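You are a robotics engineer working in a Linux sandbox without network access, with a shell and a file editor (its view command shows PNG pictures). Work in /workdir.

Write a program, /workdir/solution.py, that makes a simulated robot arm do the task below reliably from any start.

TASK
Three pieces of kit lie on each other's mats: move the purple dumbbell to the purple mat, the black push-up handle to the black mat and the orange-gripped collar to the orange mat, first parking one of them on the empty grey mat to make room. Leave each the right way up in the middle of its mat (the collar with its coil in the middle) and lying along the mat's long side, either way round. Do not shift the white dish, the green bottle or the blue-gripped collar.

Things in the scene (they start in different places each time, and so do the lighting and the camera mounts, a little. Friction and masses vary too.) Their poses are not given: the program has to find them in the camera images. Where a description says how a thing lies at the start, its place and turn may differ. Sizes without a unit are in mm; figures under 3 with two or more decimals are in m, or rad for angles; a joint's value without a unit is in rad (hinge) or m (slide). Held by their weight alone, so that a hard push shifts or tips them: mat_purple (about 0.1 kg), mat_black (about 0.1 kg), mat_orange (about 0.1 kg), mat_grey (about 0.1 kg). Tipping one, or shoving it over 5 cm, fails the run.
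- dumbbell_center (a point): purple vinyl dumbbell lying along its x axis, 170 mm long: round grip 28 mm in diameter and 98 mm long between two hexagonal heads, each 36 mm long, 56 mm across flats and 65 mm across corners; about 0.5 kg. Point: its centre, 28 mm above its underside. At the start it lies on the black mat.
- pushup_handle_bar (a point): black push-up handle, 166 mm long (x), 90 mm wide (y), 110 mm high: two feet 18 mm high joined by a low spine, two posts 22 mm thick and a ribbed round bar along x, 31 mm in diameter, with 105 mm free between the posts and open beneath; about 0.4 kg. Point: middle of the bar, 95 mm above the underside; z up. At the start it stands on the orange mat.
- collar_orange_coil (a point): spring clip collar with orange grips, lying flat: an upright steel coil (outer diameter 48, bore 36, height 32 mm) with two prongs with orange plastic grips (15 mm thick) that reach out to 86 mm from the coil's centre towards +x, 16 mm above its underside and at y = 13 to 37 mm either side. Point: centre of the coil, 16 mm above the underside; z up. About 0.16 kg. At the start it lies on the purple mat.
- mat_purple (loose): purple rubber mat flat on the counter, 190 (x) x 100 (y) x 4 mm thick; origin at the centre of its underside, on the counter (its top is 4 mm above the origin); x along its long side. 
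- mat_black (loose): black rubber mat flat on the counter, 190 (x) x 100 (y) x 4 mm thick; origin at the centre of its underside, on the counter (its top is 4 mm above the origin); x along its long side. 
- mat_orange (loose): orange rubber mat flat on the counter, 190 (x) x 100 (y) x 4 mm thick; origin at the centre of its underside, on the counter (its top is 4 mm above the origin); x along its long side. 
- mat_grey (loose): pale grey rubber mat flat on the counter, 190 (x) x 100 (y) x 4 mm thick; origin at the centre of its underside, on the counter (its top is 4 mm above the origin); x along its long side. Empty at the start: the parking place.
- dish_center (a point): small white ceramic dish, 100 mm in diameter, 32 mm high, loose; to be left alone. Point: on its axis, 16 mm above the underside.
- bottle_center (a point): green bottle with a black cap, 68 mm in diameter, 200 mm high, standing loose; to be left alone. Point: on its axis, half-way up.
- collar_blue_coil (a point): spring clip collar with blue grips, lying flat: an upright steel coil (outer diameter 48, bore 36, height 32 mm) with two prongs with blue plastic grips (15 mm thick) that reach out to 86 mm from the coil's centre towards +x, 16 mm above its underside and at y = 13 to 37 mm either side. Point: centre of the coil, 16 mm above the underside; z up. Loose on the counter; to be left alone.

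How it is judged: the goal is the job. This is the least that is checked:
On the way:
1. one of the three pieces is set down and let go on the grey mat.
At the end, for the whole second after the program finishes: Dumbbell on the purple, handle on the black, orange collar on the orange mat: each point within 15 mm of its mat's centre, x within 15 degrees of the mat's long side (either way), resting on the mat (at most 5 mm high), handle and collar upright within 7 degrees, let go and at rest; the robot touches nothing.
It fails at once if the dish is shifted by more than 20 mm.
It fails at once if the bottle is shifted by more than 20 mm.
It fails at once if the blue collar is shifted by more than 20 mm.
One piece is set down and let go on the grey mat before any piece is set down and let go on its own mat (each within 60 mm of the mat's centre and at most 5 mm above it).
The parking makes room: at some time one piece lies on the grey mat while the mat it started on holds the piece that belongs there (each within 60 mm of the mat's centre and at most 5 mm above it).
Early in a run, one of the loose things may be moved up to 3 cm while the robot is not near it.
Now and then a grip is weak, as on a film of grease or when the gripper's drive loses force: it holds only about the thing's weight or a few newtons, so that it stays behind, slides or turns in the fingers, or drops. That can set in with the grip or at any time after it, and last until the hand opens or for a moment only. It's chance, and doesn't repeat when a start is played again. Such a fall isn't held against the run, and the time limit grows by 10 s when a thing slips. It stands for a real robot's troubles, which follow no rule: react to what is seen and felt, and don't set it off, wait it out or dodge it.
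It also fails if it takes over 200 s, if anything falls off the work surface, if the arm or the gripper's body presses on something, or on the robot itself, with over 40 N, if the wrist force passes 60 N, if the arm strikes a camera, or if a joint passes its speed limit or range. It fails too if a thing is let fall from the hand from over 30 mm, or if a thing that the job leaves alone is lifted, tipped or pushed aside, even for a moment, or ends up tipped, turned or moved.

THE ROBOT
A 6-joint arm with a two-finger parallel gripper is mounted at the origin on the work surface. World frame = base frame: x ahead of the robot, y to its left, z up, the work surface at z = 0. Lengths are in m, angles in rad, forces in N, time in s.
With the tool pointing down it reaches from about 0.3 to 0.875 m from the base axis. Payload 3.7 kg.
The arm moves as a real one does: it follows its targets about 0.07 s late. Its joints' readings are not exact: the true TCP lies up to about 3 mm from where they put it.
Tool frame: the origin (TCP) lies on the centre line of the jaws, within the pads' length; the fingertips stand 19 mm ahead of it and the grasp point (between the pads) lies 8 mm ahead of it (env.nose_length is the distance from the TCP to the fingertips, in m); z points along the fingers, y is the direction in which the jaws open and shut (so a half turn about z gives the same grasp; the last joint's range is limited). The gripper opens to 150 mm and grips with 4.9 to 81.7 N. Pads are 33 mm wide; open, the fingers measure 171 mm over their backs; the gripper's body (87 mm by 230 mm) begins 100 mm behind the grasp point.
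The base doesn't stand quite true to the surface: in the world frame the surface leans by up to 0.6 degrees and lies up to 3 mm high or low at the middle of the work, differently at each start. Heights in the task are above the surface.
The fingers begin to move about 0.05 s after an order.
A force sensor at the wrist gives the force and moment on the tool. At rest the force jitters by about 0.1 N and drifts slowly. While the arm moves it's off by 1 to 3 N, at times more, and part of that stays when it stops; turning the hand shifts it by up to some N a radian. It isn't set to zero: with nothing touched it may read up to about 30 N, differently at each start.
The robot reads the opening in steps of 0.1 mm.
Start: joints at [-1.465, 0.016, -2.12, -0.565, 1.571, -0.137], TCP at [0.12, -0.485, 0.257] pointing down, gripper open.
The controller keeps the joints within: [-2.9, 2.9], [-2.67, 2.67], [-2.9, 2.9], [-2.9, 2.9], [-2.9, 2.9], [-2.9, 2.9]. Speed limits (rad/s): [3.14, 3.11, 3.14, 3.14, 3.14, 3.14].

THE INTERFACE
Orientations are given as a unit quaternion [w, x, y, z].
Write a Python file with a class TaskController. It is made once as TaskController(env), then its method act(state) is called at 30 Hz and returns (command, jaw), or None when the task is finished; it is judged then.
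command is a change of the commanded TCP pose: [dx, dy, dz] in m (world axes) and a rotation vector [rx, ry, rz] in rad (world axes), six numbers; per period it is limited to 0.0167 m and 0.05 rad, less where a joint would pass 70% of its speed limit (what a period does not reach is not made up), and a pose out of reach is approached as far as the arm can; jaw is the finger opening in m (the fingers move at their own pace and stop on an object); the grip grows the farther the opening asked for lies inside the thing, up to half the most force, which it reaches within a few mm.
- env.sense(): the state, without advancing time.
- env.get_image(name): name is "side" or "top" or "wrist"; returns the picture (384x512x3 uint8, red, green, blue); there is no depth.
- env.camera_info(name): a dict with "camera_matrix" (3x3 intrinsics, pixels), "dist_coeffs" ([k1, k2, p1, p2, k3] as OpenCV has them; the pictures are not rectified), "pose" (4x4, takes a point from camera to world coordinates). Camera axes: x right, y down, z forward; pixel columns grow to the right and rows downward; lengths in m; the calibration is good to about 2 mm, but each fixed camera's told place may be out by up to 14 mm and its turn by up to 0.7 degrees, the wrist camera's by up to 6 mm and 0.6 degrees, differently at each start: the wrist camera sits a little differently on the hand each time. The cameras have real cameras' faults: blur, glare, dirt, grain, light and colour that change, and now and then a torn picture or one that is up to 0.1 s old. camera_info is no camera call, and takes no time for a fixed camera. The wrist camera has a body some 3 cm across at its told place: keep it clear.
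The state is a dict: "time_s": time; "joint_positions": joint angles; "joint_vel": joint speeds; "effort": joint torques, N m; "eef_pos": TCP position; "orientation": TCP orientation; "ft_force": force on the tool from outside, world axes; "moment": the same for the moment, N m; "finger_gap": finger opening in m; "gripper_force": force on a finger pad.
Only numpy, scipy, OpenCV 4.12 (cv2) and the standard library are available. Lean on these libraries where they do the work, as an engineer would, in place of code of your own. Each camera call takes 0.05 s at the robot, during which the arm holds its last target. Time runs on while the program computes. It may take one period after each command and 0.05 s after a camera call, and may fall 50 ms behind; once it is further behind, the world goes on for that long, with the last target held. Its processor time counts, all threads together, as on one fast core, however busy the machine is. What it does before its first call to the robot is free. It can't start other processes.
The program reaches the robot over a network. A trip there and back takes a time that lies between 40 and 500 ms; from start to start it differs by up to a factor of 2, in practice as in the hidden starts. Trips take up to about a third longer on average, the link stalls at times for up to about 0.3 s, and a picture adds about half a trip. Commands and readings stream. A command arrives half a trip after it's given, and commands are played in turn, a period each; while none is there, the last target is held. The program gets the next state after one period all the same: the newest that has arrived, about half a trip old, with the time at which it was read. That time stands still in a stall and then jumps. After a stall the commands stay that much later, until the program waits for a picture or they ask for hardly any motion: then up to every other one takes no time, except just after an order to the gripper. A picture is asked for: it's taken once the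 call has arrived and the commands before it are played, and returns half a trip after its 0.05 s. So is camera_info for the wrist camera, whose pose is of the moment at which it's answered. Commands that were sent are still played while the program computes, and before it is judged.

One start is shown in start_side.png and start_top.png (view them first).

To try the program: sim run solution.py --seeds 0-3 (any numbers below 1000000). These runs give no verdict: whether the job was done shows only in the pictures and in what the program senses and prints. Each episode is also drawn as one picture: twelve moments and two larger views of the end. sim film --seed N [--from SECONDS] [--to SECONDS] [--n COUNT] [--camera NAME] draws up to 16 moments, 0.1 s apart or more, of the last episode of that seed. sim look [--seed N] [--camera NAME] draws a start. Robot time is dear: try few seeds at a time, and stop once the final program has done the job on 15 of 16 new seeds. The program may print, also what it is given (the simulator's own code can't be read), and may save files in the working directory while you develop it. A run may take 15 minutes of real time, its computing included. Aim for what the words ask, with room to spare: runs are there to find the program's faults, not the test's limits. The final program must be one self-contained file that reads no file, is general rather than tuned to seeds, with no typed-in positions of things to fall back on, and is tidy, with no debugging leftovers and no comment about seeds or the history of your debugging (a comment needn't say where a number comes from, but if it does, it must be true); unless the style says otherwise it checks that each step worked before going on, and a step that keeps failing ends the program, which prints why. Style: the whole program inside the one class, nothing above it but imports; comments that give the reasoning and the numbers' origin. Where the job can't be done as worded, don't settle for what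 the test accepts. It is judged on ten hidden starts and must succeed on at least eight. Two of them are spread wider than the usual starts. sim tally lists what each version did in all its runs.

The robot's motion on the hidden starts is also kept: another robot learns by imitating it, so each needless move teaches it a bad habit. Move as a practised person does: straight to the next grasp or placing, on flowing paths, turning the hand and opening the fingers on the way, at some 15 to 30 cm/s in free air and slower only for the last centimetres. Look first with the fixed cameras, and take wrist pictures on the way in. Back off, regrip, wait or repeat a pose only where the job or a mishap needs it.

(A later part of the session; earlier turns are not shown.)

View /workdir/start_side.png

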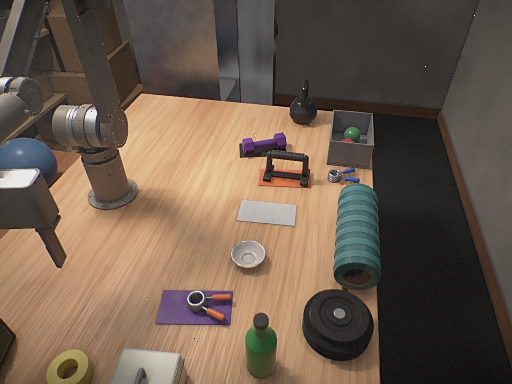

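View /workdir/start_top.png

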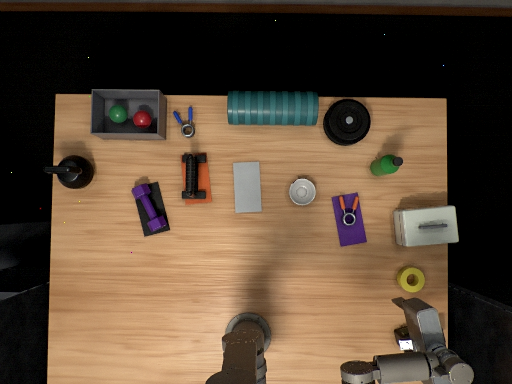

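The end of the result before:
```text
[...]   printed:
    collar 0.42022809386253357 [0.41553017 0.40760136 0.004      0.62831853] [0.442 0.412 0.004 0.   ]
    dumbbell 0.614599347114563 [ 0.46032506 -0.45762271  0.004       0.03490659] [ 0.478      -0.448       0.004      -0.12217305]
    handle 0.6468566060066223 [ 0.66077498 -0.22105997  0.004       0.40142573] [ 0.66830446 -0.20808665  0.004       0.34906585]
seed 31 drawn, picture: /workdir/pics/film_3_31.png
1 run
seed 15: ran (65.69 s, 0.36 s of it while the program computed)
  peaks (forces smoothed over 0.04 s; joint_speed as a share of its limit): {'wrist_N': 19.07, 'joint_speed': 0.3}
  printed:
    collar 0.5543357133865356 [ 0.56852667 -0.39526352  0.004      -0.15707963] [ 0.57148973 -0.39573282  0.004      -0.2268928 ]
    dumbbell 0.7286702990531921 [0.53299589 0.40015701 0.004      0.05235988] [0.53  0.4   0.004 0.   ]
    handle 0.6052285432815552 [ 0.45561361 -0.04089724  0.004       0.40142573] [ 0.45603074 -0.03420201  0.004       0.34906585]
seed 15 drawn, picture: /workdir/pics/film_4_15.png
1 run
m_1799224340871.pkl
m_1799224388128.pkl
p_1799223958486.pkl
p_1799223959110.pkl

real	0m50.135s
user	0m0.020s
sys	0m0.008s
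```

```bash
cd /workdir; cat > t_show.py <<'E'
import pickle,glob,cv2,numpy as np
import matplotlib; 
E
python3 t_show.py; cat > t_show.py <<'E'
import pickle,glob,cv2,numpy as np
np.set_printoptions(precision=4,suppress=True,linewidth=200)
for k,f in enumerate(sorted(glob.glob('data/m_*'))):
    d=pickle.load(open(f,'rb'))
    I=[p[2][...,::-1] for p in d['pics'][3:]]
    cv2.imwrite(f'm_w{k}.png',np.vstack([np.hstack(I[r::5]) for r in range(5)]))
    if k==0:
      for i,(t,st,p,j) in enumerate(d['log']):
        if t in('close','press','open','lift') and i%3==0 and i<1200: print(t,'%.2f'%st['time_s'],(st['eef_pos']-p[:3])*1000,'z%.1f'%(p[2]*1e3),'jaw %.1f gap %.1f F %.1f'%(j*1e3,st['finger_gap']*1e3,st['gripper_force']),st['ft_force'].round(1),st['moment'].round(2))
E
python3 t_show.py
```

View /workdir/m_w0.png

View /workdir/m_w1.png

View /workdir/pics/film_3_31.png

```text
close 12.68 [-0.0423 -0.22    0.0179] z33.0 jaw 52.0 gap 88.0 F 0.0 [-11.3  -5.    0.9] [-0.03  0.11  0.02]
close 12.80 [-0.0429 -0.2213  0.016 ] z33.0 jaw 52.0 gap 88.0 F 0.0 [-11.2  -4.8   0.8] [-0.03  0.1   0.01]
close 12.90 [-0.0322 -0.2113  0.0291] z33.0 jaw 52.0 gap 85.2 F 0.0 [-11.3  -4.9   0.9] [-0.04  0.11  0.02]
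close 12.98 [-0.0381 -0.2248  0.014 ] z33.0 jaw 52.0 gap 73.0 F 0.0 [-11.4  -5.    0.8] [-0.04  0.11  0.02]
close 13.10 [-0.0682 -0.1676  0.0241] z33.0 jaw 52.0 gap 55.4 F 0.0 [-11.3  -5.2   1. ] [-0.04  0.09  0.  ]
close 13.18 [-0.0637 -0.1469  0.064 ] z33.0 jaw 52.0 gap 52.7 F 0.2 [-11.8  -4.5   0.6] [0.01 0.15 0.02]
close 13.30 [-0.0297 -0.1223  0.1787] z33.0 jaw 50.0 gap 52.0 F 0.1 [-11.8  -4.6   0.5] [0.02 0.16 0.02]
close 13.38 [-0.0193 -0.1048  0.2129] z33.0 jaw 49.5 gap 52.0 F 0.1 [-11.7  -4.6   0.8] [-0.01  0.17  0.02]
close 13.46 [-0.0064 -0.1026  0.2307] z33.0 jaw 49.0 gap 52.0 F 0.2 [-11.4  -4.6   0.6] [-0.    0.17  0.03]
close 13.60 [-0.0062 -0.0989  0.2487] z33.0 jaw 48.5 gap 50.6 F 0.1 [-11.8  -4.7   0.9] [0.01 0.17 0.01]
close 13.68 [-0.0002 -0.1035  0.2579] z33.0 jaw 48.0 gap 50.1 F 0.1 [-11.7  -4.7   0.8] [0.01 0.16 0.01]
close 13.79 [-0.0025 -0.1043  0.251 ] z33.0 jaw 47.5 gap 49.6 F 0.1 [-11.6  -4.5   0.8] [ 0.01  0.15 -0.  ]
close 13.89 [-0.0027 -0.1048  0.25  ] z33.0 jaw 47.0 gap 49.2 F 0.1 [-11.8  -4.6   0.7] [0.01 0.15 0.01]
close 14.00 [ 0.0005 -0.1107  0.2512] z33.0 jaw 46.5 gap 48.6 F 5.2 [-11.5  -4.6   0.5] [-0.03  0.08  0.01]
close 14.10 [ 0.0048 -0.1098  0.2519] z33.0 jaw 46.0 gap 48.4 F 15.6 [-11.4  -4.9   0.4] [-0.06  0.04  0.01]
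close 14.19 [ 0.0072 -0.125   0.2449] z33.0 jaw 45.5 gap 48.2 F 27.4 [-11.3  -5.    0.5] [-0.09  0.04  0.02]
close 14.29 [ 0.0237 -0.1243  0.2599] z33.0 jaw 45.0 gap 47.9 F 40.8 [-11.3  -4.9   0.6] [-0.11  0.04  0.02]
close 14.38 [ 0.0154 -0.1236  0.2499] z33.0 jaw 44.5 gap 47.9 F 40.8 [-11.4  -4.9   0.9] [-0.11  0.03  0.01]
close 14.49 [ 0.0079 -0.1183  0.25  ] z33.0 jaw 44.0 gap 47.9 F 40.8 [-11.3  -5.    0.8] [-0.11  0.04  0.02]
close 14.57 [ 0.0157 -0.1233  0.2562] z33.0 jaw 43.5 gap 47.9 F 40.8 [-11.3  -5.1   0.5] [-0.11  0.02  0.02]
close 14.67 [ 0.0133 -0.1228  0.2543] z33.0 jaw 43.0 gap 47.9 F 40.8 [-11.1  -4.8   0.5] [-0.11  0.04  0.01]
close 14.77 [ 0.0071 -0.1203  0.2506] z33.0 jaw 42.5 gap 47.9 F 40.8 [-11.5  -4.9   0.5] [-0.12  0.02  0.01]
close 14.89 [ 0.0221 -0.1222  0.2595] z33.0 jaw 42.5 gap 47.9 F 40.8 [-11.1  -5.    0.7] [-0.12  0.04  0.01]
close 14.97 [ 0.015  -0.1219  0.2535] z33.0 jaw 42.5 gap 47.9 F 40.8 [-11.3  -4.9   0.6] [-0.1   0.05 -0.  ]
close 15.09 [ 0.0095 -0.1255  0.249 ] z33.0 jaw 42.5 gap 47.9 F 40.8 [-11.2  -5.2   0.7] [-0.11  0.04  0.01]
close 15.16 [ 0.0145 -0.1185  0.2535] z33.0 jaw 42.5 gap 47.9 F 40.8 [-11.3  -5.    0.5] [-0.12  0.04 -0.01]
lift 15.30 [ 0.0174 -0.1177 -2.1525] z35.4 jaw 42.5 gap 47.9 F 40.8 [-11.2  -4.9   0.8] [-0.12  0.03  0.01]
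lift 15.38 [ 0.0073 -0.1247 -8.8116] z42.1 jaw 42.5 gap 47.9 F 40.8 [-11.2  -5.    0.7] [-0.11  0.03  0.01]
lift 15.48 [  0.0058  -0.1168 -18.0982] z51.3 jaw 42.5 gap 47.9 F 40.8 [-11.3  -5.    0.5] [-0.11  0.04  0.01]
lift 15.60 [ -0.0023  -0.1146 -27.6299] z61.0 jaw 42.5 gap 47.9 F 40.8 [-11.2  -4.7  -1.3] [-0.05  0.11  0.01]
lift 15.68 [ -0.493   -0.5005 -33.8027] z68.8 jaw 42.5 gap 47.9 F 40.8 [-12.   -4.9  -1.8] [-0.03  0.12  0.01]
lift 15.78 [ -1.0928  -0.9588 -31.4409] z72.7 jaw 42.5 gap 47.9 F 40.8 [-11.6  -5.   -1.4] [-0.06  0.13  0.  ]
lift 15.88 [ -0.6203  -0.6389 -21.356 ] z73.0 jaw 42.5 gap 47.9 F 40.8 [-11.5  -5.5  -1.6] [-0.05  0.12  0.02]
lift 15.98 [  0.1569  -0.0502 -10.4241] z73.0 jaw 42.5 gap 47.9 F 40.8 [-11.8  -4.4  -0.8] [-0.04  0.11  0.  ]
lift 16.08 [ 0.5368  0.2354 -2.1822] z73.0 jaw 42.5 gap 47.9 F 40.8 [-11.3  -4.7  -0.6] [-0.05  0.12  0.  ]
lift 16.20 [0.6368 0.2493 1.6791] z73.0 jaw 42.5 gap 47.7 F 40.9 [-11.8  -5.2  -1.3] [-0.05  0.17  0.02]
lift 16.29 [0.3979 0.064  1.3667] z73.0 jaw 42.5 gap 47.7 F 40.8 [-11.7  -4.7  -1.4] [-0.05  0.14  0.  ]
press 19.77 [1.1865 0.6679 1.1997] z35.9 jaw 42.5 gap 47.7 F 40.9 [-13.3  -6.5  13.7] [-0.25  0.24  0.01]
press 19.86 [1.1841 0.6684 1.5995] z35.5 jaw 42.5 gap 47.7 F 40.9 [-13.3  -6.6  13.5] [-0.25  0.24  0.  ]
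press 19.95 [1.1917 0.6672 2.    ] z35.1 jaw 42.5 gap 47.7 F 40.9 [-13.2  -6.6  13.6] [-0.24  0.23  0.01]
press 20.07 [1.2088 0.6878 2.4227] z34.7 jaw 42.5 gap 47.7 F 40.9 [-13.5  -6.7  13. ] [-0.34  0.32  0.  ]
press 20.17 [1.2733 0.7319 2.8852] z34.3 jaw 42.5 gap 47.7 F 40.9 [-12.9  -6.7  10.5] [-0.26  0.29  0.01]
press 20.27 [1.407  0.8468 3.239 ] z33.9 jaw 42.5 gap 47.7 F 40.9 [-13.3  -6.3  11.5] [-0.22  0.3   0.01]
press 20.37 [1.5984 1.0052 3.5795] z33.5 jaw 42.5 gap 47.7 F 40.9 [-13.6  -6.5  13.5] [-0.24  0.31  0.01]
press 20.47 [1.8018 1.1539 3.9045] z33.1 jaw 42.5 gap 47.7 F 40.9 [-14.   -6.4  15.4] [-0.26  0.34 -0.  ]
press 20.57 [2.033  1.3348 4.2466] z32.7 jaw 42.5 gap 47.7 F 40.9 [-13.9  -6.8  17.5] [-0.3   0.38  0.01]
press 20.68 [2.2199 1.4825 4.5702] z32.3 jaw 42.5 gap 47.7 F 40.9 [-14.5  -6.7  19.4] [-0.32  0.41 -0.  ]
press 20.78 [2.4932 1.6913 4.9163] z31.9 jaw 42.5 gap 47.7 F 40.9 [-14.7  -7.2  21.1] [-0.35  0.43  0.01]
press 20.85 [2.6727 1.8187 5.0101] z31.7 jaw 42.5 gap 47.7 F 40.9 [-14.9  -7.1  22.1] [-0.39  0.45 -0.  ]
press 20.96 [2.9431 2.0393 4.9535] z31.7 jaw 42.5 gap 47.7 F 40.9 [-15.2  -7.3  23.9] [-0.4   0.48 -0.  ]
press 21.07 [3.1807 2.2354 4.86  ] z31.7 jaw 42.5 gap 47.7 F 40.9 [-15.8  -7.6  25.5] [-0.46  0.58 -0.  ]
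press 21.18 [3.357  2.3785 4.8223] z31.7 jaw 42.5 gap 47.7 F 40.9 [-15.3  -8.1  26.1] [-0.52  0.46 -0.02]
open 21.23 [3.3577 2.3785 4.8239] z31.7 jaw 78.0 gap 47.7 F 40.9 [-15.6  -8.1  26.1] [-0.54  0.48 -0.02]
open 21.35 [3.3616 2.3882 4.8326] z31.7 jaw 78.0 gap 47.7 F 40.9 [-15.3  -8.1  25.9] [-0.54  0.46 -0.  ]
open 21.48 [3.3685 2.3946 4.8444] z31.7 jaw 78.0 gap 47.7 F 40.9 [-15.4  -8.   26.2] [-0.53  0.47 -0.03]
open 21.57 [1.9448 1.3378 2.9048] z31.7 jaw 78.0 gap 52.6 F 0.0 [-12.   -5.5   0.9] [-0.08  0.15  0.01]
open 21.65 [0.5767 0.2755 0.7565] z31.7 jaw 78.0 gap 65.4 F 0.0 [-11.8  -4.8   0.8] [-0.04  0.15  0.01]
open 21.77 [ 0.1577 -0.0449  0.0537] z31.7 jaw 78.0 gap 77.0 F 0.0 [-11.7  -4.7   0.9] [-0.04  0.1  -0.  ]
open 21.88 [ 0.0345 -0.1243 -0.0651] z31.7 jaw 78.0 gap 77.8 F 0.0 [-11.6  -4.5   0.9] [-0.03  0.1  -0.  ]
close 33.52 [-0.0194 -0.1263  0.0347] z37.0 jaw 32.0 gap 68.0 F 0.0 [-11.8  -3.9   0.8] [-0.04  0.12  0.12]
close 33.61 [-0.0217 -0.1339  0.0417] z37.0 jaw 32.0 gap 68.0 F 0.0 [-11.6  -4.4   1. ] [-0.02  0.12  0.12]
close 33.70 [-0.0351 -0.1307  0.0277] z37.0 jaw 32.0 gap 66.7 F 0.0 [-11.5  -4.2   0.9] [-0.01  0.11  0.12]
close 33.78 [-0.0284 -0.1342  0.035 ] z37.0 jaw 32.0 gap 55.7 F 0.0 [-11.6  -4.2   0.9] [-0.02  0.13  0.12]
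close 33.88 [-0.0286 -0.1248  0.0319] z37.0 jaw 32.0 gap 40.2 F 0.0 [-11.6  -4.3   0.9] [-0.02  0.11  0.12]
close 34.01 [ 0.0841  0.0416 -0.0015] z37.0 jaw 32.0 gap 32.6 F 0.4 [-11.3  -3.3   1.6] [0.19 0.11 0.13]
close 34.10 [0.0937 0.0476 0.008 ] z37.0 jaw 30.0 gap 32.1 F 0.5 [-11.5  -3.1   1.4] [0.23 0.12 0.15]
close 34.19 [ 0.0819  0.0493 -0.0024] z37.0 jaw 29.5 gap 32.0 F 0.5 [-11.3  -3.1   1.6] [0.24 0.11 0.13]
close 34.31 [0.0849 0.0515 0.0007] z37.0 jaw 29.0 gap 32.0 F 0.5 [-11.1  -3.2   1.5] [0.21 0.11 0.13]
close 34.42 [0.0793 0.0447 0.0349] z37.0 jaw 28.5 gap 30.6 F 0.4 [-11.4  -3.2   0.5] [0.17 0.14 0.13]
close 34.51 [0.0902 0.0295 0.0811] z37.0 jaw 28.0 gap 29.9 F 0.3 [-11.3  -3.5   0.5] [0.12 0.13 0.13]
close 34.61 [0.1039 0.0207 0.1133] z37.0 jaw 27.5 gap 29.3 F 0.4 [-11.3  -3.3   0.7] [0.14 0.12 0.14]
close 34.71 [0.1155 0.0112 0.1448] z37.0 jaw 27.0 gap 28.9 F 0.4 [-11.3  -3.3   0.5] [0.15 0.12 0.14]
close 34.82 [0.1034 0.0016 0.142 ] z37.0 jaw 26.5 gap 28.3 F 0.4 [-11.3  -3.6   0.7] [0.13 0.11 0.12]
close 34.90 [ 0.1049 -0.0012  0.1478] z37.0 jaw 26.0 gap 27.9 F 2.8 [-11.2  -3.7   0.5] [0.06 0.11 0.15]
close 35.01 [ 0.0963 -0.0044  0.1384] z37.0 jaw 25.5 gap 27.6 F 21.6 [-11.1  -4.6  -0.4] [-0.13  0.08  0.15]
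close 35.11 [ 0.0967 -0.0127  0.1478] z37.0 jaw 25.0 gap 27.5 F 37.0 [-11.   -4.6  -0.3] [-0.16  0.08  0.14]
close 35.22 [ 0.0984 -0.0127  0.144 ] z37.0 jaw 24.5 gap 27.5 F 40.8 [-11.   -4.5  -0.5] [-0.18  0.06  0.14]
close 35.32 [ 0.1019 -0.0098  0.1461] z37.0 jaw 24.0 gap 27.5 F 40.8 [-11.1  -4.7  -0.6] [-0.18  0.06  0.14]
close 35.40 [ 0.0993 -0.0071  0.1443] z37.0 jaw 23.5 gap 27.5 F 40.8 [-11.1  -4.7  -0.6] [-0.17  0.07  0.14]
close 35.51 [ 0.0947 -0.0071  0.1358] z37.0 jaw 23.0 gap 27.5 F 40.8 [-11.2  -4.7  -0.5] [-0.19  0.07  0.13]
close 35.62 [ 0.0854 -0.0135  0.143 ] z37.0 jaw 22.5 gap 27.5 F 40.8 [-11.1  -4.8  -0.6] [-0.19  0.06  0.14]
close 35.72 [ 0.0927 -0.0139  0.1404] z37.0 jaw 22.5 gap 27.5 F 40.8 [-11.   -4.7  -0.5] [-0.19  0.06  0.13]
close 35.77 [ 0.0928 -0.0102  0.1414] z37.0 jaw 22.5 gap 27.5 F 40.8 [-11.   -4.7  -0.6] [-0.18  0.06  0.14]
close 35.91 [ 0.0961 -0.0029  0.1383] z37.0 jaw 22.5 gap 27.5 F 40.8 [-11.   -4.6  -0.4] [-0.19  0.06  0.14]
close 36.00 [ 0.1084 -0.0024  0.1383] z37.0 jaw 22.5 gap 27.5 F 40.8 [-11.2  -4.6  -0.5] [-0.19  0.06  0.13]
lift 36.08 [ 0.0994 -0.0105 -2.2646] z39.4 jaw 22.5 gap 27.5 F 40.8 [-10.9  -4.6  -0.7] [-0.18  0.07  0.13]
lift 36.22 [ 0.1012 -0.0199 -8.9126] z46.1 jaw 22.5 gap 27.5 F 40.8 [-11.   -4.6  -0.7] [-0.19  0.07  0.14]
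lift 36.32 [  0.095   -0.0129 -18.2075] z55.3 jaw 22.5 gap 27.5 F 40.8 [-11.2  -4.6  -0.5] [-0.19  0.06  0.13]
lift 36.40 [  0.0783   0.0206 -27.8881] z65.0 jaw 22.5 gap 27.5 F 40.8 [-11.2  -4.2  -3.2] [-0.09  0.08  0.13]
lift 36.51 [ -0.5127   0.7455 -34.0425] z72.8 jaw 22.5 gap 27.5 F 40.8 [-11.4  -4.3  -5.1] [-0.03  0.1   0.12]
lift 36.59 [ -0.8955   1.2306 -32.7642] z76.7 jaw 22.5 gap 27.5 F 40.8 [-11.8  -3.1  -5. ] [-0.01  0.12  0.12]
lift 36.71 [ -0.4601   0.6097 -20.7853] z77.0 jaw 22.5 gap 27.5 F 40.8 [-10.8  -3.7  -4. ] [-0.03  0.1   0.12]
lift 36.81 [ 0.2058 -0.2247 -9.7065] z77.0 jaw 22.5 gap 27.5 F 40.8 [-11.1  -3.5  -4.3] [-0.01  0.09  0.12]
lift 36.87 [ 0.4072 -0.4829 -4.5315] z77.0 jaw 22.5 gap 27.5 F 40.8 [-11.1  -3.7  -3.3] [-0.03  0.1   0.11]
lift 36.98 [ 0.5275 -0.6466  1.0931] z77.0 jaw 22.5 gap 27.5 F 40.8 [-11.1  -4.   -3.5] [-0.01  0.1   0.11]
lift 37.11 [ 0.3232 -0.4009  1.4008] z77.0 jaw 22.5 gap 27.5 F 40.8 [-11.2  -3.8  -4.4] [-0.    0.11  0.13]
press 40.59 [-0.5008  0.405  -1.2788] z39.9 jaw 22.5 gap 27.5 F 40.8 [-11.1  -4.   -4.2] [0.   0.11 0.13]
press 40.69 [-0.3363  0.22   -0.2328] z39.5 jaw 22.5 gap 27.5 F 40.8 [-11.1  -3.7  -3.8] [-0.02  0.09  0.12]
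press 40.78 [-0.2154  0.0689  0.6769] z39.1 jaw 22.5 gap 27.5 F 40.8 [-11.1  -4.2  -4.1] [-0.02  0.08  0.12]
press 40.90 [-0.1466 -0.0162  1.2898] z38.7 jaw 22.5 gap 27.5 F 40.8 [-11.1  -4.3  -4.4] [-0.02  0.09  0.12]
press 40.98 [-0.0237 -0.2093  1.8831] z38.3 jaw 22.5 gap 27.5 F 40.8 [-11.1  -3.9  -4.5] [-0.03  0.09  0.12]
press 41.10 [ 0.1379 -0.421   2.4286] z37.9 jaw 22.5 gap 27.5 F 40.8 [-11.1  -4.2  -4.1] [-0.02  0.1   0.12]
press 41.19 [ 0.1285 -0.4053  2.3444] z37.5 jaw 22.5 gap 27.5 F 40.8 [-10.9  -4.1  -4.3] [-0.01  0.1   0.13]
press 41.30 [ 0.0402 -0.2977  1.8833] z37.1 jaw 22.5 gap 27.5 F 40.8 [-11.   -4.   -4.3] [-0.02  0.1   0.12]
press 41.39 [-0.0028 -0.2504  1.6689] z36.7 jaw 22.5 gap 27.5 F 40.8 [-11.   -3.9  -4.3] [-0.01  0.1   0.12]
press 41.49 [-0.0107 -0.2345  1.5652] z36.3 jaw 22.5 gap 27.5 F 40.8 [-11.1  -3.8  -4.3] [-0.02  0.11  0.13]
press 41.58 [ 0.0048 -0.2432  1.6231] z35.9 jaw 22.5 gap 27.5 F 40.8 [-11.   -4.1  -3.9] [-0.02  0.1   0.13]
press 41.67 [ 0.0453 -0.3008  1.7071] z35.5 jaw 22.5 gap 27.5 F 40.8 [-11.   -3.7  -2.8] [0.01 0.15 0.11]
press 41.78 [ 0.2481 -0.547   2.0747] z35.1 jaw 22.5 gap 27.5 F 40.8 [-11.5  -3.4   0.5] [0.11 0.25 0.12]
press 41.89 [ 0.451  -0.8122  2.3264] z34.8 jaw 22.5 gap 27.5 F 40.8 [-11.9  -2.9   3.9] [0.25 0.37 0.12]
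press 41.99 [ 0.6695 -1.0832  2.3137] z34.8 jaw 22.5 gap 27.5 F 40.8 [-12.6  -2.5   7.2] [0.4  0.52 0.12]
press 42.09 [ 0.8772 -1.3265  2.3109] z34.8 jaw 22.5 gap 27.5 F 40.8 [-12.8  -2.4   9.2] [0.49 0.59 0.11]
press 42.20 [ 1.0381 -1.5335  2.2943] z34.8 jaw 22.5 gap 27.5 F 40.8 [-13.   -2.2  10.4] [0.55 0.64 0.11]
open 42.30 [ 1.0554 -1.5554  2.3103] z34.8 jaw 58.0 gap 27.5 F 40.8 [-13.   -2.2  10.1] [0.55 0.65 0.13]
open 42.38 [ 1.0544 -1.5525  2.3139] z34.8 jaw 58.0 gap 27.5 F 40.8 [-13.   -2.2   9.9] [0.55 0.64 0.13]
open 42.49 [ 1.05   -1.5536  2.3118] z34.8 jaw 58.0 gap 27.5 F 40.8 [-13.1  -2.3  10. ] [0.53 0.64 0.11]
open 42.59 [ 0.9538 -1.4115  1.9484] z34.8 jaw 58.0 gap 32.3 F 0.0 [-10.8  -4.4   1.9] [-0.05  0.08  0.12]
open 42.69 [ 0.7627 -1.1827  1.1899] z34.8 jaw 58.0 gap 48.1 F 0.0 [-11.1  -4.2   1.3] [-0.03  0.12  0.12]
open 42.79 [ 0.5574 -0.9379  0.8131] z34.8 jaw 58.0 gap 56.8 F 0.0 [-10.8  -4.1   0.9] [-0.02  0.12  0.11]
open 42.89 [ 0.304  -0.6162  0.5169] z34.8 jaw 58.0 gap 57.8 F 0.0 [-10.8  -4.5   1.2] [-0.02  0.1   0.12]
Traceback (most recent call last):
  File "/workdir/t_show.py", line 2, in <module>
    import matplotlib;
    ^^^^^^^^^^^^^^^^^
ModuleNotFoundError: No module named 'matplotlib'
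```

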